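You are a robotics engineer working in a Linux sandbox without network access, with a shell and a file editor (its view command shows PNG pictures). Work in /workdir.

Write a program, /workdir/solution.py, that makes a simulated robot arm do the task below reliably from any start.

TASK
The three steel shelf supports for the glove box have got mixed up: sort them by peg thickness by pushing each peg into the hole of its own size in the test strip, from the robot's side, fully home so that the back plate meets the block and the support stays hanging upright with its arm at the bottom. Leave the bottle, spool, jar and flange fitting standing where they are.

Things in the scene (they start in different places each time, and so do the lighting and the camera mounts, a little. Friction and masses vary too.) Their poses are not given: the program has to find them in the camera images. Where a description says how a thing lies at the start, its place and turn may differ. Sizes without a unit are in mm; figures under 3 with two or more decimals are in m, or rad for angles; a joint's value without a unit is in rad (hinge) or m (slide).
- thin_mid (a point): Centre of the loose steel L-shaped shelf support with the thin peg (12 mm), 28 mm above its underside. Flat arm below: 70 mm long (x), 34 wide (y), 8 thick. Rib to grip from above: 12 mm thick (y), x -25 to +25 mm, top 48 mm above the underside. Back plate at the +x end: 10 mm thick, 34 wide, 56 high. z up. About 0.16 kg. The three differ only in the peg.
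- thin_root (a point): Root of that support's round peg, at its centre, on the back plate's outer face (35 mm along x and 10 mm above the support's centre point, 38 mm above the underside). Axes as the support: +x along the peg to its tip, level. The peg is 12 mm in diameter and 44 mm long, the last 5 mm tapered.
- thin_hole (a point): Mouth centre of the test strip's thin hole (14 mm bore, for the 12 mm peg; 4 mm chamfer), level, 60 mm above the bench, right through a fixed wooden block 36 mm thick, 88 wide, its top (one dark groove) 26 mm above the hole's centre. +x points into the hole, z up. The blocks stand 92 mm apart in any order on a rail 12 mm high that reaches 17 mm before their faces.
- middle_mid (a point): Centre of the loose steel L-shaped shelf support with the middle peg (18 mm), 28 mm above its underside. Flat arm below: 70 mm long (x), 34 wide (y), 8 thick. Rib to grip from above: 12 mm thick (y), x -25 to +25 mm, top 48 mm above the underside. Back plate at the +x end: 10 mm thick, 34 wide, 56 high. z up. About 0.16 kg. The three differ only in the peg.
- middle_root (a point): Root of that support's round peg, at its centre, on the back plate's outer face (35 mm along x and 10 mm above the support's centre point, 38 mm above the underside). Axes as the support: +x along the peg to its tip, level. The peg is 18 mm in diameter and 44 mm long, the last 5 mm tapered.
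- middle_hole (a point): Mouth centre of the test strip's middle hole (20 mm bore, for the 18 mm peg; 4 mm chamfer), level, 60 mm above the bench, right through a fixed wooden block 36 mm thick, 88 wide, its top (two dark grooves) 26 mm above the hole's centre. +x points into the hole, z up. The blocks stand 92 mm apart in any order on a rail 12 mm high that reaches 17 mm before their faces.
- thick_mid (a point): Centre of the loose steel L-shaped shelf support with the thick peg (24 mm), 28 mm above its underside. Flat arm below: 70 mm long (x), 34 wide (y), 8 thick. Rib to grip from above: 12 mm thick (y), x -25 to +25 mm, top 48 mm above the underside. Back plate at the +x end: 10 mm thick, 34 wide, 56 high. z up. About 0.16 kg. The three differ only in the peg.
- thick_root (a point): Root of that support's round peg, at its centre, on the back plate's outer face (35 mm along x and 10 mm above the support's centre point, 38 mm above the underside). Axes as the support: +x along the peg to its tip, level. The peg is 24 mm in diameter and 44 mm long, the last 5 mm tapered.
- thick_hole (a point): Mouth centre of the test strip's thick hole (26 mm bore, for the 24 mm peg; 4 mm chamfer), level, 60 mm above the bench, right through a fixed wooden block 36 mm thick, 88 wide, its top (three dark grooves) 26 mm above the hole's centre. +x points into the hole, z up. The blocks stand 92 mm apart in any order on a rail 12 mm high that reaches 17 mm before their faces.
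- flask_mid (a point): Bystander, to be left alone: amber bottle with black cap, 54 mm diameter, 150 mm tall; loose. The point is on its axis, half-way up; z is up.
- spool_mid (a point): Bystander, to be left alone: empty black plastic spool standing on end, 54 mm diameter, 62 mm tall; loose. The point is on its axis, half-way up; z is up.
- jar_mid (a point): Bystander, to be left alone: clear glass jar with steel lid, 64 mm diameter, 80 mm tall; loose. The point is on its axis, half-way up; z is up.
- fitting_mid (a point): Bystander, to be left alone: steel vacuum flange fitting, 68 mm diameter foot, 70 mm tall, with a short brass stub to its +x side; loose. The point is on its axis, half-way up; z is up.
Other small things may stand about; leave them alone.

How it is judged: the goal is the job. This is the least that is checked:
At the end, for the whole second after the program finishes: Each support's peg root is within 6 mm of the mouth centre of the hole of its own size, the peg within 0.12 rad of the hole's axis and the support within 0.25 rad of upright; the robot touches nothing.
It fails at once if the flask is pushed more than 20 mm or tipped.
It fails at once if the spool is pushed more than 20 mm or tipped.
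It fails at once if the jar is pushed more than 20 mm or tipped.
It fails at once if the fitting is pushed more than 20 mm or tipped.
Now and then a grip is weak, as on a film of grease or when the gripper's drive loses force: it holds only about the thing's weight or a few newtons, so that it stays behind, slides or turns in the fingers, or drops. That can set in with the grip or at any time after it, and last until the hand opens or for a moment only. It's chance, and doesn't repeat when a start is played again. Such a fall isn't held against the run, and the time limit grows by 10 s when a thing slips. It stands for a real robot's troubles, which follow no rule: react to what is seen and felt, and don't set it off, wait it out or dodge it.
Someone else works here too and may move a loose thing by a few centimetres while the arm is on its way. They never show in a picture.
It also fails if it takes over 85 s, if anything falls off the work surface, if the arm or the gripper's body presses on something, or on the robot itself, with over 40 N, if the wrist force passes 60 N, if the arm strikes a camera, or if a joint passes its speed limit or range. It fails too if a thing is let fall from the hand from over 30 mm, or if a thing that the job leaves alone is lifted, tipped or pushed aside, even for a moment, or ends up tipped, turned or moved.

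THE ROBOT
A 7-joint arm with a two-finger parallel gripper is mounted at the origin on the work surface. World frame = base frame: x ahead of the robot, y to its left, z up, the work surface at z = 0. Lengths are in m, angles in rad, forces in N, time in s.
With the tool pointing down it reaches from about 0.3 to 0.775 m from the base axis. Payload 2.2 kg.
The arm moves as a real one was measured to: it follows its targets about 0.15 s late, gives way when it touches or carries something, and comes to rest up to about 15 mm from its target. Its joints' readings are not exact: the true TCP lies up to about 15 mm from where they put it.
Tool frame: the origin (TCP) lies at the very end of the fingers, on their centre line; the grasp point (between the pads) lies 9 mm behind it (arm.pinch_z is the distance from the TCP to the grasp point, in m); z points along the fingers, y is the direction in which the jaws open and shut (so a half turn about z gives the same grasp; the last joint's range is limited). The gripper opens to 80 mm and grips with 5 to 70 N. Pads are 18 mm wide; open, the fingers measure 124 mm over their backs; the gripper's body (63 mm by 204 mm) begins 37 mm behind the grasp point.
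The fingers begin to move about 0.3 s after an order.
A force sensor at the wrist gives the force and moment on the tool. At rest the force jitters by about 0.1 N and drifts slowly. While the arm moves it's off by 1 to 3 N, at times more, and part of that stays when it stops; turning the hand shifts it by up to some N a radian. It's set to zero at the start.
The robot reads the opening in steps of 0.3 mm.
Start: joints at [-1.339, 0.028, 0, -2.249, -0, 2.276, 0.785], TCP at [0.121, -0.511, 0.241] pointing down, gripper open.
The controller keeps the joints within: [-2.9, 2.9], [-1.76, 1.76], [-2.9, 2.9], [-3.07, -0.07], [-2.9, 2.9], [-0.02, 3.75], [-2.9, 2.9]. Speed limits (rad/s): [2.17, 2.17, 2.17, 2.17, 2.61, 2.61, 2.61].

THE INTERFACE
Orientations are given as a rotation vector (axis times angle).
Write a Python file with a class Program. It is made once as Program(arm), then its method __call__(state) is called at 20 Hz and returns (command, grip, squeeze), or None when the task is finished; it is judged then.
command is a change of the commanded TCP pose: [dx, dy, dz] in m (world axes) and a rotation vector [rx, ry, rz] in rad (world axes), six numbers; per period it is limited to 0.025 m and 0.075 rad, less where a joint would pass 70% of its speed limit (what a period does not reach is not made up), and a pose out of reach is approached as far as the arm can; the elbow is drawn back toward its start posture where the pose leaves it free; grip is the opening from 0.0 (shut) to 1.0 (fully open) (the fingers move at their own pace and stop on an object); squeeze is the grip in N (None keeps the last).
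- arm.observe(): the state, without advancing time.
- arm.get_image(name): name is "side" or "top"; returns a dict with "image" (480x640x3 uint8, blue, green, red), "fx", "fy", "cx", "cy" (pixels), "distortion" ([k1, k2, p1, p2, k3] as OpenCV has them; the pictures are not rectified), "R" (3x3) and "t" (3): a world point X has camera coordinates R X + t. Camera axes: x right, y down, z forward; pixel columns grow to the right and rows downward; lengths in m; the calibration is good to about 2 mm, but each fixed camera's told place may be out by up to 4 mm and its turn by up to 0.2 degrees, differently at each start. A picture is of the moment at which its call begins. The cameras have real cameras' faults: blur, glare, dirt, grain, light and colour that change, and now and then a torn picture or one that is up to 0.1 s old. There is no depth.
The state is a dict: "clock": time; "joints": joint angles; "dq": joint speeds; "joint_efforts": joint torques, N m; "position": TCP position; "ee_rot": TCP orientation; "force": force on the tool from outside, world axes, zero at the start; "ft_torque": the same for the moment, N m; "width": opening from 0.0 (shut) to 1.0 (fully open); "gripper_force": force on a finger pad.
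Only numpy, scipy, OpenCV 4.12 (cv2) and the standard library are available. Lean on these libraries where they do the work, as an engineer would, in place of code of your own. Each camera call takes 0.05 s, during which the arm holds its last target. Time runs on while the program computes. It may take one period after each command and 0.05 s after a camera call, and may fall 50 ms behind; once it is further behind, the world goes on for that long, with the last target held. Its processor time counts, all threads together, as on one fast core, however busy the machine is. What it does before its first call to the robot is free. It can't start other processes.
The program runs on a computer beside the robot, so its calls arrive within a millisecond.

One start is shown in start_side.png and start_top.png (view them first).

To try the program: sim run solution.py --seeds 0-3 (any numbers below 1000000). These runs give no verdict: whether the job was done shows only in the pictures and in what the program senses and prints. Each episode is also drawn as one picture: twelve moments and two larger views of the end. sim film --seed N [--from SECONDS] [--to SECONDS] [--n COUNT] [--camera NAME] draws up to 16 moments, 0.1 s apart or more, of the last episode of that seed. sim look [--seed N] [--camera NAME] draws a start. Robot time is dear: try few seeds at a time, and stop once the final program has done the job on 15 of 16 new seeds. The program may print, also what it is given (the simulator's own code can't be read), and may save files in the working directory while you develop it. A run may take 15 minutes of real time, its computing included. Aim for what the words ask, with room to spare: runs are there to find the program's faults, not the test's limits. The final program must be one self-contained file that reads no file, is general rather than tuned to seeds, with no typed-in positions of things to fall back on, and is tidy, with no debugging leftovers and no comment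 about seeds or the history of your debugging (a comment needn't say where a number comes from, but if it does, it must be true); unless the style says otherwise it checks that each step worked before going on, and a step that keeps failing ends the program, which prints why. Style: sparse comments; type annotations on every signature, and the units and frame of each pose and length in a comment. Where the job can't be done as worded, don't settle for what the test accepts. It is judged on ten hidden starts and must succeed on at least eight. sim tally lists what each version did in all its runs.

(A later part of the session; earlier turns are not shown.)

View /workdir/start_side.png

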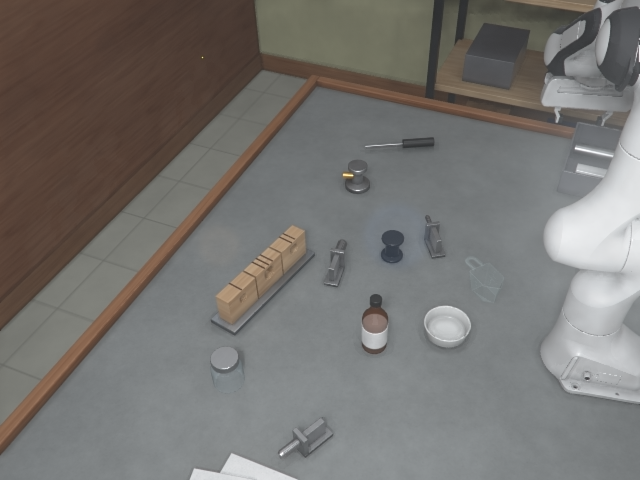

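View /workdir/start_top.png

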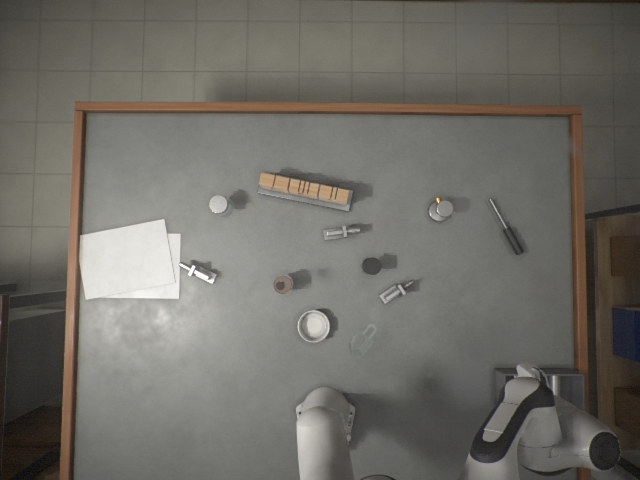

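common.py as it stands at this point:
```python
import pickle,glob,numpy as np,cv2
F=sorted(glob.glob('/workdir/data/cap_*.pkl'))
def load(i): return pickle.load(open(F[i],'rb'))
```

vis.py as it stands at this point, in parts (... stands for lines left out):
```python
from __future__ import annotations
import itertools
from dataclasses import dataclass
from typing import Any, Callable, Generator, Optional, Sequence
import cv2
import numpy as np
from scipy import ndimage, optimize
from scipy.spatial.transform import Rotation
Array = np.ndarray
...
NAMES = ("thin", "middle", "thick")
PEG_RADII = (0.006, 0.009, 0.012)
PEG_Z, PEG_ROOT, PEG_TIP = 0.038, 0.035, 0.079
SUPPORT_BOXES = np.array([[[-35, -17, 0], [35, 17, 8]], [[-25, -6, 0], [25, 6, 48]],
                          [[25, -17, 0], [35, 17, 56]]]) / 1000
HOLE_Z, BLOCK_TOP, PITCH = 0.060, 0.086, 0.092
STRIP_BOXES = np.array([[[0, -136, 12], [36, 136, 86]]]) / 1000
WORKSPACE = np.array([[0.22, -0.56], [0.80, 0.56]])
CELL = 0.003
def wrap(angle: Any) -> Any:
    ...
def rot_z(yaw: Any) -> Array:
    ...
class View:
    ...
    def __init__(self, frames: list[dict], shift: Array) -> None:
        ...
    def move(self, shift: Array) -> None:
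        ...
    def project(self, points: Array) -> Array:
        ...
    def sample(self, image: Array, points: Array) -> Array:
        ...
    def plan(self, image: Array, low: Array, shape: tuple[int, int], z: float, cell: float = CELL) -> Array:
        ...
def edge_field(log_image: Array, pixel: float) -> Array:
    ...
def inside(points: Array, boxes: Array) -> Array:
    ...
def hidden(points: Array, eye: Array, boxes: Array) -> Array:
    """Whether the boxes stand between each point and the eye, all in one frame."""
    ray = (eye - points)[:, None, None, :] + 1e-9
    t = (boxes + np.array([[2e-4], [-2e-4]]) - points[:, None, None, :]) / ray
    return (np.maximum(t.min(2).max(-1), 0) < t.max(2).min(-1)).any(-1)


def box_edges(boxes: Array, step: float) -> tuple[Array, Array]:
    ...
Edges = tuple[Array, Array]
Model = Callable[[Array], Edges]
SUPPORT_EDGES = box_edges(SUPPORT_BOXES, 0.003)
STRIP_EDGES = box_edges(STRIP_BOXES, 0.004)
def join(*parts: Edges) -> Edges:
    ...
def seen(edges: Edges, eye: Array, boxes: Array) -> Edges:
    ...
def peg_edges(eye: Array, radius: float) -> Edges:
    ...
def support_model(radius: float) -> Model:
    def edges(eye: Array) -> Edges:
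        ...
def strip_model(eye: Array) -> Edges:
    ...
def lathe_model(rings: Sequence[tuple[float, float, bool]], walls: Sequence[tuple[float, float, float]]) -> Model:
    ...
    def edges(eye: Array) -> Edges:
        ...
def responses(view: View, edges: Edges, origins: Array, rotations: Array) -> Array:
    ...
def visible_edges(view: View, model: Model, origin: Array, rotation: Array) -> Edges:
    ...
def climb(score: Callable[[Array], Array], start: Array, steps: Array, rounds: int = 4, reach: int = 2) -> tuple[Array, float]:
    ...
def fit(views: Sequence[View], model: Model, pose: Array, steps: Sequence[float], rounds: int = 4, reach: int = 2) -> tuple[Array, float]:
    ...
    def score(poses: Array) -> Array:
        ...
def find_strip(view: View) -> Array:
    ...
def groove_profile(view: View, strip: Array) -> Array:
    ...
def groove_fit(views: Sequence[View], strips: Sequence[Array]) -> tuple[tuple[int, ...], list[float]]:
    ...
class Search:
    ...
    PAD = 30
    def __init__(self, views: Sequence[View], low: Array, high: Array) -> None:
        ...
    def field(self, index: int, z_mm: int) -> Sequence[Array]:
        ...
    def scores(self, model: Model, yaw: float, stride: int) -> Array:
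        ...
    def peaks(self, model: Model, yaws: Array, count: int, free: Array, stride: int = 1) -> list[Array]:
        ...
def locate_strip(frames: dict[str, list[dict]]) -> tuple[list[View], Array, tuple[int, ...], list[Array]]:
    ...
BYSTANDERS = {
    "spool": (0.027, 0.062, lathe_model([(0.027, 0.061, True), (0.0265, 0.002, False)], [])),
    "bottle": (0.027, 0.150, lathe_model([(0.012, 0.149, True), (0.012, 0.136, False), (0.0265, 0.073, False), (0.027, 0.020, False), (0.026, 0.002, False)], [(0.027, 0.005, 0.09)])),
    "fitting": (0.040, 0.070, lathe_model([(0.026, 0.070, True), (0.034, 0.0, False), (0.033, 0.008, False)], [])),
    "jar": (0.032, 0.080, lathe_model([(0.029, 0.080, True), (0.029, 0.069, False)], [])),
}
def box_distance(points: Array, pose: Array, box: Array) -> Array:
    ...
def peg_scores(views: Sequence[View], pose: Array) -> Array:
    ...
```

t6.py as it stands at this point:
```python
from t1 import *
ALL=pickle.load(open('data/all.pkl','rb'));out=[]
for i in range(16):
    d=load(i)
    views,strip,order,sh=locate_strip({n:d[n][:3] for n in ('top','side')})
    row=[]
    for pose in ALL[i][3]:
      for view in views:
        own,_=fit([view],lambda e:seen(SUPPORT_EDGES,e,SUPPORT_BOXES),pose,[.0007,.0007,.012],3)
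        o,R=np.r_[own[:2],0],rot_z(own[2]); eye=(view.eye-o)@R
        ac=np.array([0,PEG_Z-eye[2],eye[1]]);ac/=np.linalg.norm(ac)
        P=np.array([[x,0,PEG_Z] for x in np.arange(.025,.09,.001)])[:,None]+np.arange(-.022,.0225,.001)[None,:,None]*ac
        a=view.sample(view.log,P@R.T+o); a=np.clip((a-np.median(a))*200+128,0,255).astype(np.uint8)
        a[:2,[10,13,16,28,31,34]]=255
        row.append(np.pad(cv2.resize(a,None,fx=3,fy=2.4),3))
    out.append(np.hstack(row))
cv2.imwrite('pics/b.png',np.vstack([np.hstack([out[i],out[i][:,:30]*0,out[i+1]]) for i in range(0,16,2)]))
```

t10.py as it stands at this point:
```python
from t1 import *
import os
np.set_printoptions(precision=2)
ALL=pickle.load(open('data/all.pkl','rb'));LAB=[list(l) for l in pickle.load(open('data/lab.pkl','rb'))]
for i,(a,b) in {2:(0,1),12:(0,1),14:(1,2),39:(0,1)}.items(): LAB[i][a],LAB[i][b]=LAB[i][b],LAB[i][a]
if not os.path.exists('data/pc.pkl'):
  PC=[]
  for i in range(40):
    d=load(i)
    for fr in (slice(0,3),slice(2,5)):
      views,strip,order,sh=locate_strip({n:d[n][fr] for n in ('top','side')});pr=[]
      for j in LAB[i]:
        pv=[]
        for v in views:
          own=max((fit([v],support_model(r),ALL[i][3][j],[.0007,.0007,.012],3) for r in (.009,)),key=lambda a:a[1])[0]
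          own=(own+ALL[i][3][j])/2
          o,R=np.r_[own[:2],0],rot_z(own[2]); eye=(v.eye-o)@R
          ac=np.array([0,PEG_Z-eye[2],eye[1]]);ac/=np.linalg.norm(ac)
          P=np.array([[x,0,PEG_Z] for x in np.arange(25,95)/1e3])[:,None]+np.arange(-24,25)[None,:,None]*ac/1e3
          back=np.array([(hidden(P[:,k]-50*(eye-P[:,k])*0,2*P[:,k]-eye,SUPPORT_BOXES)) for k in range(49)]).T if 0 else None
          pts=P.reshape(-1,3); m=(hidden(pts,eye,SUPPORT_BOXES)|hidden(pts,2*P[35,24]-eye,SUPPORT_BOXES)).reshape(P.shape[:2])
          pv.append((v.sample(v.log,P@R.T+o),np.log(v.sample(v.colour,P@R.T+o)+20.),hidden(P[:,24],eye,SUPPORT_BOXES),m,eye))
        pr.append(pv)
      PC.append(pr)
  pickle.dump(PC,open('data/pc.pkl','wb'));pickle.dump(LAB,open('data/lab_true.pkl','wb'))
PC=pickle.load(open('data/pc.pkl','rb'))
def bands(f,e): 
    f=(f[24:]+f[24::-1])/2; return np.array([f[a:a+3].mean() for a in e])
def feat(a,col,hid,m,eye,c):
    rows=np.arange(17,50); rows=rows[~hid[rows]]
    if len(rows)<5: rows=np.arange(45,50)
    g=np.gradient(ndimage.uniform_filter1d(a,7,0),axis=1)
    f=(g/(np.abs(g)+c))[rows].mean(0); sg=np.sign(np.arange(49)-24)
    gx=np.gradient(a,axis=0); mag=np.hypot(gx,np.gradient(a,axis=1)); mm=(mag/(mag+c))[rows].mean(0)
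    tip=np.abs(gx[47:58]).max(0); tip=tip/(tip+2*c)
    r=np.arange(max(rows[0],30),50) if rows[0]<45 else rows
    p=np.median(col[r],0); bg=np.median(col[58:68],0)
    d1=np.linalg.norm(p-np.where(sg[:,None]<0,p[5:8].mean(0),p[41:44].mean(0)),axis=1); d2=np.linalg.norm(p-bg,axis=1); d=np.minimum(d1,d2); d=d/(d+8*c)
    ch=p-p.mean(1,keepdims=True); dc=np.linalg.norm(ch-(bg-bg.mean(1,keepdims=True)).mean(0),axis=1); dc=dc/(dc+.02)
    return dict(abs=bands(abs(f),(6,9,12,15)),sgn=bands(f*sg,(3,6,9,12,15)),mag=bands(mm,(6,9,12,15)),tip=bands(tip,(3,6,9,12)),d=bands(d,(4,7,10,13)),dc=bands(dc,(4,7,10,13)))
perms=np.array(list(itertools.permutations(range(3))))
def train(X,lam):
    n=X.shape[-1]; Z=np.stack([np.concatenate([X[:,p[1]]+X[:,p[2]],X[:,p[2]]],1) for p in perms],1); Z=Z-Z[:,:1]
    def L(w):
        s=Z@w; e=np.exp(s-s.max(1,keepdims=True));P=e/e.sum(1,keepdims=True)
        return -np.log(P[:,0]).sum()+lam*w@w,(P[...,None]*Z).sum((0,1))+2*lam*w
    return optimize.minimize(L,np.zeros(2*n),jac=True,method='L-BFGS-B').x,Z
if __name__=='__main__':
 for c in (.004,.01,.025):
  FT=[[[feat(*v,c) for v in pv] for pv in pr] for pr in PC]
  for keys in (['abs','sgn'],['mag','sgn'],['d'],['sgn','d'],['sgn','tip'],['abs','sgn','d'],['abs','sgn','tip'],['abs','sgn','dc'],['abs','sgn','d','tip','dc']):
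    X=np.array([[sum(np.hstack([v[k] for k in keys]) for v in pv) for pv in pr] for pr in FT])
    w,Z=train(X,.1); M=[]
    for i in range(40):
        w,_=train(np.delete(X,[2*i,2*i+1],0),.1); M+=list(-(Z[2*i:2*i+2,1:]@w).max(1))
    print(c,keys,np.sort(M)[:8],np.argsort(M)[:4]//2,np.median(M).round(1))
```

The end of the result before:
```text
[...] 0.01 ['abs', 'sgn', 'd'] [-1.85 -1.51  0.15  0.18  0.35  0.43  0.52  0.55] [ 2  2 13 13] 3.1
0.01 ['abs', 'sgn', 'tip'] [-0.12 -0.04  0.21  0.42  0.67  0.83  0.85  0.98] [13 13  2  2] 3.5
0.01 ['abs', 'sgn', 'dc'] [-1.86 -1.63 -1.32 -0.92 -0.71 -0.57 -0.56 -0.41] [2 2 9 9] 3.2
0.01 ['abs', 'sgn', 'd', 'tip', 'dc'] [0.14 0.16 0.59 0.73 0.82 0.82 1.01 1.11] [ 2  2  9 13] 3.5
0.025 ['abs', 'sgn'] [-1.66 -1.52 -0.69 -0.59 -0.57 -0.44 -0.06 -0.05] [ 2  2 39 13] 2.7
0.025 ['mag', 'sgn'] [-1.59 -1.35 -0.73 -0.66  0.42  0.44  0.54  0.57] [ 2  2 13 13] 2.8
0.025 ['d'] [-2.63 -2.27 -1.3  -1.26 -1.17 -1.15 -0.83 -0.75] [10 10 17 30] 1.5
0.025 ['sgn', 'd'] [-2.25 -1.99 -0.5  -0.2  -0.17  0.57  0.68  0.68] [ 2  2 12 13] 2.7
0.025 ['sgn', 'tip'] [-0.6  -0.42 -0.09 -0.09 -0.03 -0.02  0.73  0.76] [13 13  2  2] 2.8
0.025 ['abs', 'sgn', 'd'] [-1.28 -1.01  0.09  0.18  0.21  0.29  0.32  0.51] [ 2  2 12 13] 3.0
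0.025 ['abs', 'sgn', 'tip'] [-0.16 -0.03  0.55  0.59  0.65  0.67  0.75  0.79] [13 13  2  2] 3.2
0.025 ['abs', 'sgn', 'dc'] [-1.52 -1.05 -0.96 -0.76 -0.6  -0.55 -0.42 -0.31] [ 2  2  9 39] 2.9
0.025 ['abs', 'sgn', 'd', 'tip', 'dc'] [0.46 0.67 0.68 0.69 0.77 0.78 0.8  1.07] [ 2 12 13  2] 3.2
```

```bash
cd /workdir; cat > p1.py <<'E'
"""Sorts three shelf supports into the holes of the test strip.

Units are m, rad, N and s. The world frame is the robot's base frame as the cameras see it.
A place is (x, y, z, yaw) in the world. A support's frame has its origin in the middle of its
underside and x along the peg; the strip's lies on the bench under the middle hole's mouth, x inward.
A hand pose is the TCP's (x, y, z, yaw, pitch) in the world; yaw is not wrapped, so it fixes joint 7.
"""
from __future__ import annotations

import itertools
from collections import deque
from dataclasses import dataclass
from functools import partial
from typing import Any, Callable, Generator, Optional, Sequence

import cv2
import numpy as np
from scipy import ndimage
from scipy.spatial.transform import Rotation

cv2.setNumThreads(1)

Array = np.ndarray
Edges = tuple[Array, Array]  # points and unit tangents, m, in a thing's own frame
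Model = Callable[[Array], Edges]  # the edges seen from an eye point in that frame
Steps = Generator[tuple, None, Any]

NAMES = ("thin", "middle", "thick")
SIZINGS = list(itertools.permutations(range(3)))

# Support frame, m. A box is its low and its high corner.
PEG_RADII = (0.006, 0.009, 0.012)
PEG_Z, PEG_ROOT, PEG_TIP = 0.038, 0.035, 0.079
SUPPORT_BOXES = np.array([[[-35, -17, 0], [35, 17, 8]], [[-25, -6, 0], [25, 6, 48]],
                          [[25, -17, 0], [35, 17, 56]]]) / 1000
SUPPORT_HULL = np.array([[[-35, -17, 0], [35, 17, 56]], [[35, -12, 26], [79, 12, 50]]]) / 1000
RIB = 0.012

# Strip frame, m.
HOLE_Z, HOLE_PITCH, BLOCK_TOP = 0.060, 0.092, 0.086
STRIP_BOXES = np.array([[[0, -136, 12], [36, 136, 86]]]) / 1000

# Tool frame, m: the gripper's body and the wrist.
HAND_BOXES = np.array([[[-31.5, -104, -190], [31.5, 104, -46]], [[-45, -45, -300], [45, 45, -112]]]) / 1000
FULL_OPENING = 0.080
# Each link's modified Denavit-Hartenberg a (m), d (m) and alpha (rad), and the TCP's distance from the wrist (m).
LINKS = ((0, 0.333, 0), (0, 0, -np.pi / 2), (0, 0.316, np.pi / 2), (0.0825, 0, np.pi / 2),
         (-0.0825, 0.384, -np.pi / 2), (0, 0, np.pi / 2), (0.088, 0, np.pi / 2))

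WORKSPACE = np.array([[0.22, -0.56], [0.80, 0.56]])  # world x, y of the searched part of the bench, m
CELL = 0.003  # m


class Setback(Exception):
    """A step that did not work."""


# ---------------------------------------------------------------- geometry

def wrap(angle: Any) -> Any:
    return (angle + np.pi) % (2 * np.pi) - np.pi


def turn(yaw: Any, pitch: Any = 0.0) -> Array:
    """Rotation matrices: a yaw about z, then a pitch about the new y."""
    return Rotation.from_euler("ZY", np.stack(np.broadcast_arrays(yaw, pitch), -1)).as_matrix()


def tool_axes(poses: Array) -> Array:
    return turn(poses[..., 3], poses[..., 4]) * [1, -1, -1]


def to_world(place: Array, points: Array) -> Array:
    return points @ turn(place[3]).T + place[:3]


def box_distance(points: Array, boxes: Array) -> Array:
    """Signed distance from each point to the nearest box, m."""
    nearest = np.inf
    for low, high in boxes.astype(np.float32):
        x, y, z = (np.abs(points[..., i] - (low[i] + high[i]) / 2) - (high[i] - low[i]) / 2 for i in range(3))
        outside = np.sqrt(np.maximum(x, 0) ** 2 + np.maximum(y, 0) ** 2 + np.maximum(z, 0) ** 2)
        nearest = np.minimum(nearest, outside + np.minimum(np.maximum(np.maximum(x, y), z), 0))
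    return nearest


def box_corners(box: Array) -> Array:
    return np.array(list(itertools.product(*box.T)))


def hidden(points: Array, eye: Array, boxes: Array) -> Array:
    """Whether the boxes stand between each point and the eye, all in one frame."""
    ray = (eye - points)[:, None, None, :] + 1e-9
    t = (boxes + np.array([[2e-4], [-2e-4]]) - points[:, None, None, :]) / ray
    return (np.maximum(t.min(2).max(-1), 0) < t.max(2).min(-1)).any(-1)


def finger_boxes(opening: float) -> Array:
    """Both fingers in the tool frame, m."""
    return np.array([[[-0.0105, opening / 2, -0.046], [0.0105, opening / 2 + 0.024, 0]],
                     [[-0.0105, -opening / 2 - 0.024, -0.046], [0.0105, -opening / 2, 0]]])


def joint_frames(joints: Array) -> Array:
    """The seven joints' 4x4 frames in the world."""
    frame, frames = np.eye(4), []
    for (a, d, alpha), q in zip(LINKS, joints):
        ca, sa, cq, sq = np.cos(alpha), np.sin(alpha), np.cos(q), np.sin(q)
        frame = frame @ [[cq, -sq, 0, a], [sq * ca, cq * ca, -sa, -sa * d], [sq * sa, cq * sa, ca, ca * d], [0, 0, 0, 1]]
        frames.append(frame)
    return np.array(frames)


# ---------------------------------------------------------------- edge models

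def join(*parts: Edges) -> Edges:
    return np.vstack([p for p, _ in parts]), np.vstack([t for _, t in parts])


def select(edges: Edges, keep: Array) -> Edges:
    return edges[0][keep], edges[1][keep]


def line(start: Sequence[float], end: Sequence[float], step: float = 0.003) -> Edges:
    span = np.subtract(end, start)
    n = max(1, round(np.linalg.norm(span) / step))
    return start + np.outer((np.arange(n) + 0.5) / n, span), np.tile(span / np.linalg.norm(span), (n, 1))


def arc(radius: float, z: float, middle: float = 0.0, half: float = np.pi, step: float = 0.004) -> Edges:
    a = middle + np.arange(-half, half, step / radius)
    return np.c_[radius * np.cos(a), radius * np.sin(a), np.full_like(a, z)], np.c_[-np.sin(a), np.cos(a), 0 * a]


def box_edges(boxes: Array, step: float) -> Edges:
    """The outer creases of a union of boxes."""
    parts = []
    for box, axis in itertools.product(boxes, range(3)):
        u, v, w = np.roll(np.eye(3), -axis, 0)
        for a, b in itertools.product(box, box):
            edge = line(box[0] * u + a * v + b * w, box[1] * u + a * v + b * w, step)
            probes = edge[0][:, None] + 1e-4 * np.array([v + w, v - w, w - v, -v - w])
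            parts.append(select(edge, (box_distance(probes, boxes) < 0).sum(1) == 1))
    return join(*parts)


SUPPORT_EDGES = box_edges(SUPPORT_BOXES, 0.003)
STRIP_EDGES = box_edges(STRIP_BOXES, 0.004)


def across_peg(eye: Array) -> Array:
    across = np.array([0, PEG_Z - eye[2], eye[1]])
    return across / np.linalg.norm(across)


def support_model(eye: Array, radius: float = PEG_RADII[1]) -> Edges:
    core = np.array([[[PEG_ROOT, -0.8 * radius, PEG_Z - 0.8 * radius], [PEG_TIP, 0.8 * radius, PEG_Z + 0.8 * radius]]])
    body = select(SUPPORT_EDGES, ~hidden(SUPPORT_EDGES[0], eye, np.vstack([SUPPORT_BOXES, core])))
    peg = join(*(line(side + [PEG_ROOT + 0.002, 0, PEG_Z], side + [PEG_TIP - 0.005, 0, PEG_Z])
                 for side in np.outer([radius, -radius], across_peg(eye))))
    return join(body, select(peg, ~hidden(peg[0], eye, SUPPORT_BOXES)))


def strip_model(eye: Array) -> Edges:
    return select(STRIP_EDGES, ~hidden(STRIP_EDGES[0], eye, STRIP_BOXES) & (STRIP_EDGES[0][:, 2] > 0.013))


def round_model(eye: Array, top: tuple[float, float], rims: Sequence[tuple[float, float]]) -> Edges:
    """An upright round thing: its top ring and the near halves of lower rims, each (radius, height) in m."""
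    return join(arc(*top), *(arc(*rim, np.arctan2(eye[1], eye[0]), np.pi / 2) for rim in rims))


def cap_model(eye: Array) -> Edges:
    """The slanted dark cap on top of the wrist, in the frame of joint 7 before it turns."""
    points, tangents = arc(0.0333, 0)
    slant = turn(0.0, -0.2)
    return points @ slant.T + [-0.0008, 0.0015, -0.0716], tangents @ slant.T


def hand_model(eye: Array, opening: float) -> Edges:
    """The lower outline of the gripper's body and the finger pads, in the tool frame."""
    x, y, z = 0.0165, 0.0988, -0.0475
    sx, sy = np.sign(eye[:2])
    outline = [line([sx * x, 0.008 - y, z], [sx * x, y - 0.008, z], 0.004),
               line([0.004 - x, sy * y, z], [x - 0.004, sy * y, z], 0.004)]
    outline += [line([s * sx * x, -s * sy * y, z - 0.006], [s * sx * 0.0185, -s * sy * y, z - 0.04], 0.004) for s in (-1, 1)]
    pad = np.array([[-0.0075, opening / 2, -0.014], [0.0075, opening / 2 + 0.0089, 0]])
    back = np.array([[-0.0075, opening / 2 + 0.0089, z], [0.0075, opening / 2 + 0.0147, 0]])
    pads, backs = (np.array([box, np.sort(box * [1, -1, 1], 0)]) for box in (pad, back))
    edges = box_edges(pads, 0.003)
    solids = np.vstack([pads, backs, [[[-x, -y, -0.1], [x, y, z]]]])
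    return join(*outline, select(edges, ~hidden(edges[0], eye, solids)))


def can_balls(radius: float, height: float) -> Array:
    rings = [arc(r - 0.004, z, step=0.012)[0] for r, z in
             ((radius, height - 0.003), (radius / 2, height - 0.003), (radius, height - 0.025), (radius, 0.01))]
    return np.pad(np.vstack(rings), ((0, 0), (0, 1)), constant_values=0.004)


# Balls are rows (x, y, z, radius) that stand in for a thing's solid, m.
SUPPORT_BALLS = np.vstack([np.pad(box_edges(SUPPORT_BOXES, 0.011)[0], ((0, 0), (0, 1))),
                           [[x, 0, PEG_Z, 0.012] for x in (0.045, 0.057, 0.069)]])
STRIP_BALLS = np.array([[x, y, z, 0] for x, z in ((0, BLOCK_TOP), (0.036, BLOCK_TOP), (0, 0.045), (-0.017, 0.012))
                        for y in np.linspace(-0.136, 0.136, 19)])
BOTTLE_BALLS = np.array([[0, 0, z, r] for z, r in ((0.02, 0.028), (0.038, 0.028), (0.056, 0.028), (0.074, 0.028),
                                                   (0.09, 0.028), (0.12, 0.015), (0.14, 0.016))])
BYSTANDERS = {
    "spool": (partial(round_model, top=(0.027, 0.061), rims=[(0.0265, 0.002)]), can_balls(0.027, 0.062)),
    "bottle": (partial(round_model, top=(0.012, 0.149),
                       rims=[(0.012, 0.136), (0.0265, 0.073), (0.027, 0.020), (0.026, 0.002)]), BOTTLE_BALLS),
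    "fitting": (partial(round_model, top=(0.026, 0.070), rims=[(0.034, 0.0), (0.033, 0.008)]), can_balls(0.042, 0.070)),
    "jar": (partial(round_model, top=(0.029, 0.080), rims=[(0.029, 0.069)]), can_balls(0.032, 0.080)),
}


@dataclass(eq=False)
class Thing:
    name: str
    model: Model
    shape: Array  # balls in its own frame
    place: Array
    score: float = 0.0  # edge agreement when first found

    def balls(self) -> Array:
        return np.c_[to_world(self.place, self.shape[:, :3]), self.shape[:, 3]]


# ---------------------------------------------------------------- vision

def edge_field(log_image: Array, pixel: float, knee: Optional[float] = None) -> tuple[Array, float]:
    """Saturating edge strength times the cosine and sine of twice the gradient's angle, and where it saturates."""
    gx = cv2.Scharr(log_image, cv2.CV_32F, 1, 0, scale=1 / (32 * pixel))
    gy = cv2.Scharr(log_image, cv2.CV_32F, 0, 1, scale=1 / (32 * pixel))
    size = cv2.magnitude(gx, gy)
    knee = knee or 0.04 + 2 * float(np.median(size[::7, ::7]))
    gain = 1 / ((size + 0.3 * knee) * (size + knee))
    return cv2.merge([(gx * gx - gy * gy) * gain, 2 * gx * gy * gain]), knee


class View:
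    """The median of a camera's pictures, undistorted at twice the size; shift (world, m) corrects its place."""
    SIZE = (1280, 960)

    def __init__(self, frames: list[dict], shift: Array) -> None:
        first, rotation = frames[0], np.asarray(frames[0]["R"])
        lens = np.array([[first["fx"], 0, first["cx"]], [0, first["fy"], first["cy"]], [0, 0, 1]])
        doubled = np.array([[2, 0, 0.5], [0, 2, 0.5], [0, 0, 1]]) @ lens
        self.eye = -rotation.T @ first["t"]
        self.matrix = doubled @ np.c_[rotation, first["t"]]
        self.move(shift)
        a, b, c = (f["image"] for f in frames)
        image = np.maximum(np.minimum(a, b), np.minimum(np.maximum(a, b), c))
        maps = cv2.initUndistortRectifyMap(lens, np.asarray(first["distortion"]), None, doubled, self.SIZE, cv2.CV_16SC2)
        self.undistort = partial(cv2.remap, map1=maps[0], map2=maps[1], interpolation=cv2.INTER_CUBIC,
                                 borderMode=cv2.BORDER_REPLICATE)
        self.image = image.astype(np.float32)
        grey = np.log(cv2.cvtColor(self.image, cv2.COLOR_BGR2GRAY) + 20)
        self.log = cv2.GaussianBlur(self.undistort(grey), (0, 0), 0.8)
        self.field, self.knee = edge_field(self.log, 0.5)
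        self.clear = np.ones(self.log.shape, np.uint8)

    def move(self, shift: Array) -> None:
        self.eye = self.eye + shift
        self.matrix[:, 3] -= self.matrix[:, :3] @ shift

    def project(self, points: Array) -> Array:
        h = points @ self.matrix[:, :3].T + self.matrix[:, 3]
        return h[..., :2] / h[..., 2:]

    def sample(self, image: Array, points: Array) -> Array:
        return cv2.remap(image, self.project(points).astype(np.float32), None, cv2.INTER_LINEAR)

    def plan(self, image: Array, low: Array, shape: Sequence[int], z: float) -> Array:
        """The plane at height z in cells, rows along world x and columns along world y from low."""
        cells = np.array([[0, CELL, low[0]], [CELL, 0, low[1]], [0, 0, z], [0, 0, 1]])
        return cv2.warpPerspective(image, self.matrix @ cells, (int(shape[1]), int(shape[0])),
                                   flags=cv2.INTER_LINEAR | cv2.WARP_INVERSE_MAP, borderMode=cv2.BORDER_REPLICATE)

    def blank(self, solids: Sequence[Array]) -> None:
        """Ignores the picture behind convex solids, each given by world points."""
        for points in solids:
            cv2.fillConvexPoly(self.clear, cv2.convexHull(np.rint(self.project(points)).astype(np.int32)), 0)
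        self.field = cv2.bitwise_and(self.field, self.field, mask=self.clear)

    def edges(self, model: Model, origin: Array, axes: Array) -> Edges:
        eye = (self.eye - origin) @ axes
        edges = model(eye)
        return select(edges, np.abs(edges[1] @ eye) < 0.9 * np.linalg.norm(eye))

    def agreement(self, edges: Edges, origins: Array, axes: Array) -> tuple[Array, Array]:
        """For each pose, the summed agreement of picture and model edges, and the number of points in sight."""
        points, tangents = edges
        m = (self.matrix[:, :3] @ np.broadcast_to(axes, (len(origins), 3, 3))).astype(np.float32)
        h = points.astype(np.float32) @ m.transpose(0, 2, 1)
        h += (origins @ self.matrix[:, :3].T + self.matrix[:, 3]).astype(np.float32)[:, None]
        pixels = h[..., :2] / h[..., 2:]
        t = tangents @ m[0].T
        dx, dy = (t[:, :2] - pixels[0] * t[:, 2:]).T
        wanted = np.c_[dy * dy - dx * dx, -2 * dx * dy] / (dx * dx + dy * dy + 1e-9)[:, None]
        field = cv2.remap(self.field, pixels, None, cv2.INTER_LINEAR)
        in_sight = cv2.remap(self.clear, pixels, None, cv2.INTER_NEAREST)
        return field.reshape(len(origins), -1) @ wanted.ravel().astype(np.float32), in_sight.sum(1)


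def climb(score: Callable[[Array], Array], start: Array, steps: Sequence[float],
          rounds: int = 3, reach: int = 2) -> tuple[Array, float]:
    """Maximises a batch score on ever finer grids, the first of them reach steps wide."""
    best, value = np.asarray(start, float), 0.0
    for i in range(rounds):
        offsets = sorted(range(-reach, reach + 1), key=abs) if i == 0 else (0, -1, 1, -2, 2)
        trials = best + np.array(list(itertools.product(*(offsets if s else [0] for s in steps)))) * steps * 0.5 ** i
        values = score(trials)
        best, value = trials[values.argmax()], float(values.max())
    return best, value


def mean_agreement(views: Sequence[View], edges: Sequence[Edges], origins: Array, axes: Array) -> Array:
    """Agreement per model point in sight, discounted where few are."""
    total, count = np.sum([v.agreement(e, origins, axes) for v, e in zip(views, edges)], 0)
    return total / np.maximum(count, 0.3 * sum(len(e[0]) for e in edges))


def fit(views: Sequence[View], model: Model, place: Array, steps: Sequence[float],
        rounds: int = 3, reach: int = 2) -> tuple[Array, float]:
    """Refines a place and gives its score."""
    edges = [v.edges(model, place[:3], turn(place[3])) for v in views]
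    return climb(lambda p: mean_agreement(views, edges, p[:, :3], turn(p[:, 3])), place, steps, rounds, reach)


def share_in_sight(views: Sequence[View], thing: Thing) -> float:
    """The share of a thing's edges that the better placed camera can see."""
    axes = turn(thing.place[3])
    edges = [v.edges(thing.model, thing.place[:3], axes) for v in views]
    return max(v.agreement(e, thing.place[None, :3], axes)[1][0] / len(e[0]) for v, e in zip(views, edges))


class Search:
    """Scores a model's level edges at every cell of a window of the bench (world x, y from low to high)."""
    PAD = 30  # cells

    def __init__(self, views: Sequence[View], low: Array, high: Array) -> None:
        self.views, self.low = views, low
        self.centre = np.r_[(low + high) / 2, 0]
        self.shape = tuple(((high - low) / CELL).astype(int))
        self.cells = low + CELL * np.moveaxis(np.indices(self.shape), 0, -1)
        self.fields: dict[tuple[View, int], Sequence[Array]] = {}

    def field(self, view: View, z_mm: int) -> Sequence[Array]:
        if (view, z_mm) not in self.fields:
            log, clear = (view.plan(image, self.low - self.PAD * CELL, np.add(self.shape, 2 * self.PAD), z_mm / 1000)
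                          for image in (view.log, view.clear))
            self.fields[view, z_mm] = [layer * clear for layer in cv2.split(edge_field(log, 1.0, view.knee)[0])]
        return self.fields[view, z_mm]

    def scores(self, model: Model, yaw: float) -> Array:
        total, axes = np.zeros(self.shape, np.float32), turn(yaw)
        for view in self.views:
            points, tangents = (a @ axes.T for a in model((view.eye - self.centre) @ axes))
            level = np.flatnonzero(np.abs(tangents[:, 2]) < 0.01)[::2]
            offsets = np.rint(points[level, :2] / CELL).astype(int) + self.PAD
            for (row, col), z, (tx, ty, _) in zip(offsets.tolist(), points[level, 2], tangents[level].tolist()):
                window = np.s_[row:row + self.shape[0], col:col + self.shape[1]]
                for layer, wanted in zip(self.field(view, 2 * round(z * 500)), (tx * tx - ty * ty, -2 * tx * ty)):
                    cv2.scaleAdd(layer[window], wanted / len(level), total, total)
        return total

    def find(self, model: Model, yaws: Array, others: Sequence[Thing], tries: int) -> list[tuple[Array, float]]:
        """The likeliest places with their scores, best first, away from the other things."""
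        taken = np.ones(self.shape, np.uint8)
        for thing in others:
            outline = (np.vstack([thing.balls()[:, :2], thing.place[:2]]) - self.low)[:, ::-1] / CELL
            cv2.fillConvexPoly(taken, cv2.convexHull(np.rint(outline).astype(np.int32)), 0)
        free = cv2.distanceTransform(taken, cv2.DIST_L2, 3) * CELL > 0.018
        stack = np.array([self.scores(model, yaw) for yaw in yaws]) * free
        found = []
        for _ in range(tries):
            k, row, col = np.unravel_index(stack.argmax(), stack.shape)
            start = np.r_[self.cells[row, col], 0, yaws[k]]
            found.append(fit(self.views, model, start, [0.002, 0.002, 0, 0.04 * (len(yaws) > 1)]))
            stack[np.abs(wrap(yaws - yaws[k])) < 0.6, max(row - 6, 0):row + 7, max(col - 6, 0):col + 7] = -1
        return sorted(found, key=lambda f: -f[1])


def rough_strip(view: View) -> Array:
    """The place of the largest wood-coloured patch."""
    shape = (WORKSPACE[1] - WORKSPACE[0]) / CELL
    warmth = view.undistort((view.image[..., 2] - view.image[..., 0]) / (view.image.sum(-1) + 30))
    warmth = cv2.GaussianBlur(view.plan(warmth, WORKSPACE[0], shape, BLOCK_TOP), (0, 0), 1)
    warmth -= np.median(warmth)
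    wood = (warmth > 0.5 * ndimage.uniform_filter(warmth, (7, 40)).max()).astype(np.uint8)
    wood = cv2.morphologyEx(wood, cv2.MORPH_CLOSE, np.ones((3, 5), np.uint8))
    contours = cv2.findContours(wood, cv2.RETR_EXTERNAL, cv2.CHAIN_APPROX_NONE)[0]
    if not contours:
        raise Setback("the test strip is not in sight")
    (col, row), _, angle = cv2.minAreaRect(max(contours, key=cv2.contourArea))
    yaw = np.pi / 4 - (np.radians(angle) + np.pi / 4) % (np.pi / 2)
    return np.r_[WORKSPACE[0] + CELL * np.array([row, col]) - 0.018 * turn(yaw)[:2, 0], 0, yaw]


def read_grooves(views: Sequence[View], places: Sequence[Array]) -> tuple[tuple[int, ...], Array]:
    """The holes' sizes from right to left, and each view's correction along the strip, m."""
    along, slides = np.arange(-150, 151), np.arange(-8, 8.1, 0.25)  # mm, strip frame
    top = np.stack(np.broadcast_arrays(np.arange(7, 30, 2)[:, None] / 1000, along / 1000, BLOCK_TOP), -1)
    profiles = [v.sample(v.log, to_world(p, top)).mean(0) for v, p in zip(views, places)]
    darkness = [ndimage.grey_closing(p, 15) - p for p in profiles]
    matches = {}
    for order in SIZINGS:
        lines = [92 * (i - 1) + 14 * (g - size / 2) for i, size in enumerate(order) for g in range(size + 1)] + [-46, 46]
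        matches[order] = np.array([np.interp(np.add.outer(slides, lines), along, d).mean(1) for d in darkness])
    order = max(SIZINGS, key=lambda o: matches[o].max(1).sum())
    return order, slides[matches[order].argmax(1)] / 1000


def find_strip(views: Sequence[View]) -> tuple[Thing, tuple[int, ...], Array]:
    """The strip, its holes' sizes, and the shifts (world, m) that make both cameras agree on it."""
    rough = rough_strip(views[0])
    places, scores = zip(*(fit([v], strip_model, rough, [0.002, 0.002, 0, 0.01], 4, reach) for v, reach in zip(views, (4, 0))))
    side, _ = fit(views[1:], strip_model, places[0], [0.002, 0.002, 0, 0], 1, 9)
    places = [places[0], fit(views[1:], strip_model, side, [0.001, 0.001, 0, 0.005])[0]]
    if scores[0] < 0.15:
        raise Setback("the test strip's outline does not fit the picture")
    order, slides = read_grooves(views, places)
    places = np.array([np.r_[to_world(p, np.array([0, s, 0])), p[3]] for p, s in zip(places, slides)])
    place = places.mean(0)
    return Thing("strip", strip_model, STRIP_BALLS, place), order, (place - places)[:, :3]


def peg_features(view: View, place: Array) -> Array:
    """Edge strength, outward brightening and tip edges in 3 mm bands beside a peg's axis."""
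    place = (place + fit([view], support_model, place, [0.0007, 0.0007, 0, 0.012])[0]) / 2
    eye = (view.eye - place[:3]) @ turn(place[3])
    axis = np.array([[x / 1000, 0, PEG_Z] for x in range(38, 86)])
    offsets = np.arange(-20, 21)  # mm
    patch = view.sample(view.log, to_world(place, axis[:, None] + np.outer(offsets / 1000, across_peg(eye))))
    rows = ~hidden(axis, eye, SUPPORT_BOXES)[4:37]
    rows[-5:] = True
    slope = np.gradient(ndimage.uniform_filter1d(patch, 7, 0), axis=1)[4:37][rows]
    slope = (slope / (np.abs(slope) + 0.025)).mean(0)
    tip = np.abs(np.gradient(patch, axis=0))[34:45].max(0)
    profiles = ((np.abs(slope), (2, 3, 4, 5)), (slope * np.sign(offsets), (1, 2, 3, 4, 5)), (tip / (tip + 0.05), (1, 2, 3, 4)))
    return np.array([values[np.abs(offsets) // 3 == band].mean() for values, bands in profiles for band in bands])


# A logistic fit to labelled pictures: the log odds of each peg size against the thin one, per feature.
PEG_WEIGHTS = np.zeros((3, 13))

ALL_YAWS = np.arange(48) * np.pi / 24


def overlap(a: Array, b: Array) -> bool:
    """Whether supports at two places would run through each other."""
    spine = np.array([[x, 0, 0] for x in np.linspace(-0.025, 0.07, 8)])
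    return bool(np.linalg.norm(to_world(a, spine)[:, None] - to_world(b, spine), axis=-1).min() < 0.02)


class Scene:
    """What stands where, and which support has which peg."""

    def __init__(self, views: Sequence[View]) -> None:
        self.strip, self.holes, self.shifts = find_strip(views)
        for view, shift in zip(views, self.shifts):
            view.move(shift)
        search = Search(views, *WORKSPACE)
        self.bystanders: list[Thing] = []
        for name, (model, shape) in BYSTANDERS.items():
            place, score = search.find(model, np.zeros(1), [self.strip, *self.bystanders], 4)[0]
            if score < 0.2:
                raise Setback(f"the {name} is not in sight")
            self.bystanders.append(Thing(name, model, shape, place, score))
        self.supports: list[Thing] = []
        for place, score in search.find(support_model, ALL_YAWS, [self.strip, *self.bystanders], 16):
            if len(self.supports) < 3 and score > 0.18 and not any(overlap(place, s.place) for s in self.supports):
                self.supports.append(Thing("support", support_model, SUPPORT_BALLS, place, score))
        if len(self.supports) < 3:
            raise Setback("not all three supports are in sight")
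        evidence = [PEG_WEIGHTS @ sum(peg_features(v, s.place) for v in views) for s in self.supports]
        self.odds = {sizing: sum(e[size] for e, size in zip(evidence, sizing)) for sizing in SIZINGS}

    def size(self, support: Thing) -> int:
        return max(self.odds, key=self.odds.get)[self.supports.index(support)]

    def home(self, support: Thing, short: float = 0.0) -> Array:
        """The place of a support in its hole, or short of it by the given m."""
        across = HOLE_PITCH * (self.holes.index(self.size(support)) - 1)
        return np.r_[to_world(self.strip.place, np.array([-PEG_ROOT - short, across, HOLE_Z - PEG_Z])), self.strip.place[3]]

    def others(self, thing: Optional[Thing]) -> list[Thing]:
        return [t for t in (self.strip, *self.bystanders, *self.supports) if t is not thing]

    def obstacles(self, thing: Optional[Thing]) -> Array:
        return np.vstack([t.balls() for t in self.others(thing)])

    def follow(self, views: Sequence[View], thing: Thing, thorough: bool = False) -> bool:
        """Updates the place of a thing on the bench that may have been shifted; false if it can't be made out."""
        turns = thing in self.supports
        place, score = fit(views, thing.model, thing.place, [0.001, 0.001, 0, 0.015 * turns], 2)
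        if share_in_sight(views, thing) < 0.4:
            return False
        if thorough or score < 0.75 * thing.score:
            search = Search(views, thing.place[:2] - 0.066, thing.place[:2] + 0.066)
            yaws = thing.place[3] + (0.13 * np.arange(-5, 6) if turns else np.zeros(1))
            moved, better = search.find(thing.model, yaws, self.others(thing), 3)[0]
            if better > max(score + 0.04, 0.65 * thing.score):
                thing.place = moved
                return True
        if score > 0.6 * thing.score:
            thing.place = (thing.place + place) / 2
        return score > 0.6 * thing.score


# ---------------------------------------------------------------- hand-eye calibration

class Calibration:
    """Least-squares estimate of 7 joint offsets, the base's x, y, and each camera's shift and turn."""
    PRIOR = np.r_[[0.006] * 7, 0.004, 0.004, ([0.003] * 3 + [0.002] * 3) * 2]  # standard deviations, rad and m

    def __init__(self, views: Sequence[View], anchor: Array) -> None:
        self.estimate = np.zeros(len(self.PRIOR))
        self.rows = [self.sideways(v, anchor) @ self.camera_rows(i, v, anchor) / 0.0007 for i, v in enumerate(views)]
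        self.values = [np.zeros(2) for _ in views]

    @staticmethod
    def sideways(view: View, point: Array) -> Array:
        """Two world directions square to the line of sight."""
        return np.linalg.svd((point - view.eye)[None])[2][1:]

    def camera_rows(self, index: int, view: View, point: Array) -> Array:
        rows = np.zeros((3, len(self.PRIOR)))
        rows[:, 9 + 6 * index:15 + 6 * index] = np.c_[np.eye(3), np.cross(np.eye(3), point - view.eye).T]
        return rows

    def arm_rows(self, frames: Array, point: Array) -> Array:
        rows = np.zeros((3, len(self.PRIOR)))
        rows[:, :9] = np.c_[np.cross(frames[:, :3, 2], point - frames[:, :3, 3]).T, np.eye(3, 2)]
        return rows

    def tool(self, state: dict) -> tuple[Array, Array]:
        """The corrected TCP position (world, m) and axes."""
        frames = joint_frames(state["joints"])
        twist = Rotation.from_rotvec(self.estimate[:7] @ frames[:, :3, 2])
        return (state["position"] + self.arm_rows(frames, state["position"]) @ self.estimate,
                (twist * Rotation.from_rotvec(state["ee_rot"])).as_matrix())

    def update(self, views: Sequence[View], state: dict) -> None:
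        frames = joint_frames(state["joints"])
        wrist = frames[6, :3, 3], frames[6, :3, :3] @ turn(-state["joints"][6])
        tool = state["position"], Rotation.from_rotvec(state["ee_rot"]).as_matrix()
        span = 0.02 if len(self.rows) < 4 else 0.009
        for index, view in enumerate(views):
            self.measure(index, view, frames, cap_model, *wrist, span, 0.45, 0.0008)
        self.solve()
        self.measure(1, views[1], frames, partial(hand_model, opening=state["width"] * FULL_OPENING), *tool, 0.006, 0.3, 0.0015)
        self.solve()

    def measure(self, index: int, view: View, frames: Array, model: Model, origin: Array, axes: Array,
                span: float, least: float, sigma: float) -> None:
        """Looks for a part of the robot within span (m) of where it is expected, and notes its shift."""
        edges = view.edges(model, origin, axes)
        point = origin + axes @ edges[0].mean(0)
        sideways = self.sideways(view, point)
        rows = sideways @ (self.arm_rows(frames, point) + self.camera_rows(index, view, point))
        shift, score = climb(lambda s: mean_agreement([view], [edges], origin + s @ sideways, axes),
                             rows @ self.estimate, [0.0015, 0.0015], 3, round(span / 0.0015))
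        if score > least:
            self.rows.append(rows / sigma)
            self.values.append(shift / sigma)

    def solve(self) -> None:
        rows, values = np.vstack(self.rows), np.hstack(self.values)
        weights = np.ones(len(values))
        for _ in range(6):
            self.estimate = np.linalg.solve((rows.T * weights) @ rows + np.diag(self.PRIOR ** -2.0), rows.T @ (weights * values))
            weights = 1 / (1 + ((values - rows @ self.estimate) / 1.5) ** 2)


BALL = np.array([p for p in itertools.product((-1.0, 0, 1), repeat=3) if any(p)])
BALL /= np.linalg.norm(BALL, axis=1)[:, None]


def arm_solids(joints: Array, position: Array, axes: Array, opening: float) -> list[Array]:
    """World points whose convex hulls cover the arm and the hand."""
    frames = joint_frames(joints)
    shoulder, elbow, wrist, above_hand = frames[[1, 3, 5, 6], :3, 3]
    forearm = wrist + 0.075 * frames[4, :3, 1]
    limbs = [(shoulder, elbow, 0.11), (elbow, (elbow + forearm) / 2, 0.1), ((elbow + forearm) / 2, forearm, 0.062),
             (wrist, above_hand, 0.06), (above_hand - 0.06 * axes[:, 2], above_hand + 0.07 * axes[:, 2], 0.052)]
    boxes = [np.array([[-0.021, -0.103, -0.125], [0.021, 0.103, -0.045]]), *finger_boxes(opening)]
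    return ([np.vstack([a + r * BALL, b + r * BALL]) for a, b, r in limbs]
            + [box_corners(box) @ axes.T + position for box in boxes])
E
cat > t11.py <<'E'
from common import *
import p1
from p1 import *
import time
np.set_printoptions(precision=2,suppress=True,linewidth=200)
ALL=pickle.load(open('data/all.pkl','rb'));LAB=pickle.load(open('data/lab_true.pkl','rb'))
X=[];SC=[]
for i in range(40):
  d=load(i)
  for fr in (slice(0,3),slice(2,5)):
    t=time.process_time()
    views=[View(d[n][fr],np.zeros(3)) for n in ('top','side')]; t1=time.process_time()
    sc=Scene(views); t2=time.process_time()
    idx=[int(np.argmin([np.hypot(*(s.place[:2]-ALL[i][3][j][:2])) for s in sc.supports])) for j in LAB[i]]
    err=[np.hypot(*(sc.supports[k].place[:2]-ALL[i][3][j][:2]))*1e3 for k,j in zip(idx,LAB[i])]
    eb=[np.hypot(*(b.place[:2]-ALL[i][2][b.name][:2]))*1e3 for b in sc.bystanders]
    if max(err+eb)>2.5 or i<2 or sc.holes!=ALL[i][1]: print(i,np.array(err),np.array(eb),(sc.strip.place[[0,1,3]]-ALL[i][0])*1e3,sc.holes==ALL[i][1],t1-t,t2-t1)
    X.append([sum(peg_features(v,sc.supports[k].place) for v in views) for k in idx])
  sc.odds={s:float(all(s[k]==j for j,k in enumerate(idx))) for s in SIZINGS}
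  SC.append(sc)
pickle.dump(SC,open('data/scenes.pkl','wb'))
X=np.array(X)
from t10 import train
for lam in (.3,.1,.03):
  w,Z=train(X,lam); M=[]
  for i in range(40):
    w1,_=train(np.delete(X,[2*i,2*i+1],0),lam); M+=list(-(Z[2*i:2*i+2,1:]@w1).max(1))
  print(np.sort(M)[:10],np.argsort(M)[:6]//2,np.median(M)); print(w[:13].round(1).tolist(),(w[:13]+w[13:]).round(1).tolist())
E
python3 t11.py
python3 - <<'E'
import pickle,glob,numpy as np
np.set_printoptions(precision=2,suppress=True)
from scipy.spatial.transform import Rotation as R
for st,_ in pickle.load(open('/workdir/data/h0.pkl','rb')):
    m=R.from_rotvec(st['ee_rot']).as_matrix();p=st['position']
    print(st['joints'],round(.785+np.arctan2(p[1],p[0])-np.arctan2(m[1,0],m[0,0]),2))
E
```

```text
0 [0.1  0.15 0.61] [0.14 0.51 0.71 0.1 ] [-0.06 -0.02  0.53] True 0.680266195 1.7786631139999995
0 [0.1  0.15 0.61] [0.14 0.51 0.71 0.1 ] [-0.12  0.   -1.14] True 0.3110009190000005 1.1420207099999997
1 [0.71 0.1  0.11] [0.51 0.15 0.15 0.01] [ 0.1  -0.1   0.51] True 0.3762757299999997 1.9494475289999995
1 [0.71 0.1  0.11] [0.51 0.15 0.15 0.01] [ 0.1  -0.1   0.51] True 0.18108638400000032 1.2006918949999985
9 [0.51 0.51 3.37] [0.5  0.71 0.51 0.1 ] [-0.05  0.15 -0.31] True 0.10968697199999866 1.1915533849999989
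9 [0.51 1.62 3.37] [0.5  0.5  0.51 0.11] [-0.07  0.15  0.25] True 0.13552280100000047 1.2069062379999949
16 [0.52 0.5  0.51] [0.4  0.15 3.2  0.6 ] [-0.01  0.38 -0.27] True 0.146039137999999 1.8974325410000006
24 [0.11 2.   0.79] [0.11 0.5  3.41 0.01] [0.07 0.08 1.19] True 0.27029177900000434 2.1712477490000026
[-1.08 -0.92  0.18  0.2   0.25  0.34  0.36  0.41  0.44  0.57] [ 9  9  2  2 13 21] 2.445660291168194
[0.5, 1.7, 0.7, 0.6, -1.1, -2.0, 0.3, -0.2, -0.6, 1.3, 1.9, 1.1, 0.3] [0.1, 2.2, 2.4, 1.1, 0.1, -3.8, -0.9, -0.1, 0.1, 1.3, 3.0, 2.7, 1.1]
[-0.87 -0.64  0.24  0.27  0.4   0.49  0.56  0.64  0.67  0.71] [ 9  9  2  2 21 13] 3.235796562153443
[0.5, 2.3, 0.8, 1.0, -1.4, -2.6, 0.3, -0.6, -1.1, 1.9, 2.8, 1.6, 0.4] [-0.3, 2.7, 3.4, 1.7, 0.2, -5.2, -0.9, -0.6, -0.1, 1.9, 4.4, 4.0, 1.6]
[-0.47 -0.16  0.3   0.35  0.44  0.69  0.86  1.05  1.12  1.14] [ 9  9  2  2 21 21] 4.311322930047408
[0.6, 3.0, 1.0, 1.4, -1.8, -3.3, 0.4, -1.2, -1.8, 2.7, 4.1, 2.2, 0.4] [-0.9, 3.3, 4.7, 2.4, 0.0, -6.9, -0.9, -1.4, -0.4, 2.6, 6.3, 5.7, 2.3]
[-1.34  0.03  0.   -2.25  0.    2.28  0.79] 0.79
[-0.8   0.31  0.22 -2.03 -0.08  2.34  1.54] 1.49
[-0.76  0.31  0.19 -2.03 -0.08  2.34  0.77] 0.71
[-0.75  0.31  0.17 -2.03 -0.08  2.34 -0.13] -0.19
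[-0.25  0.25  0.25 -2.1  -0.07  2.34 -0.07] -0.12
[-0.06  0.25  0.06 -2.09 -0.03  2.34  0.78] 0.75
[ 0.05  0.25 -0.05 -2.09  0.    2.34  1.86] 1.85
[ 0.1   0.25 -0.11 -2.09  0.02  2.34  2.74] 2.75
[ 0.46  0.3   0.12 -2.03 -0.04  2.34  2.72] 2.69
[ 0.46  0.3   0.13 -2.03 -0.05  2.34  1.92] 1.89
[ 0.43  0.3   0.16 -2.03 -0.06  2.34  0.83] 0.79
[ 0.4   0.3   0.19 -2.03 -0.06  2.34 -0.37] -0.41
```

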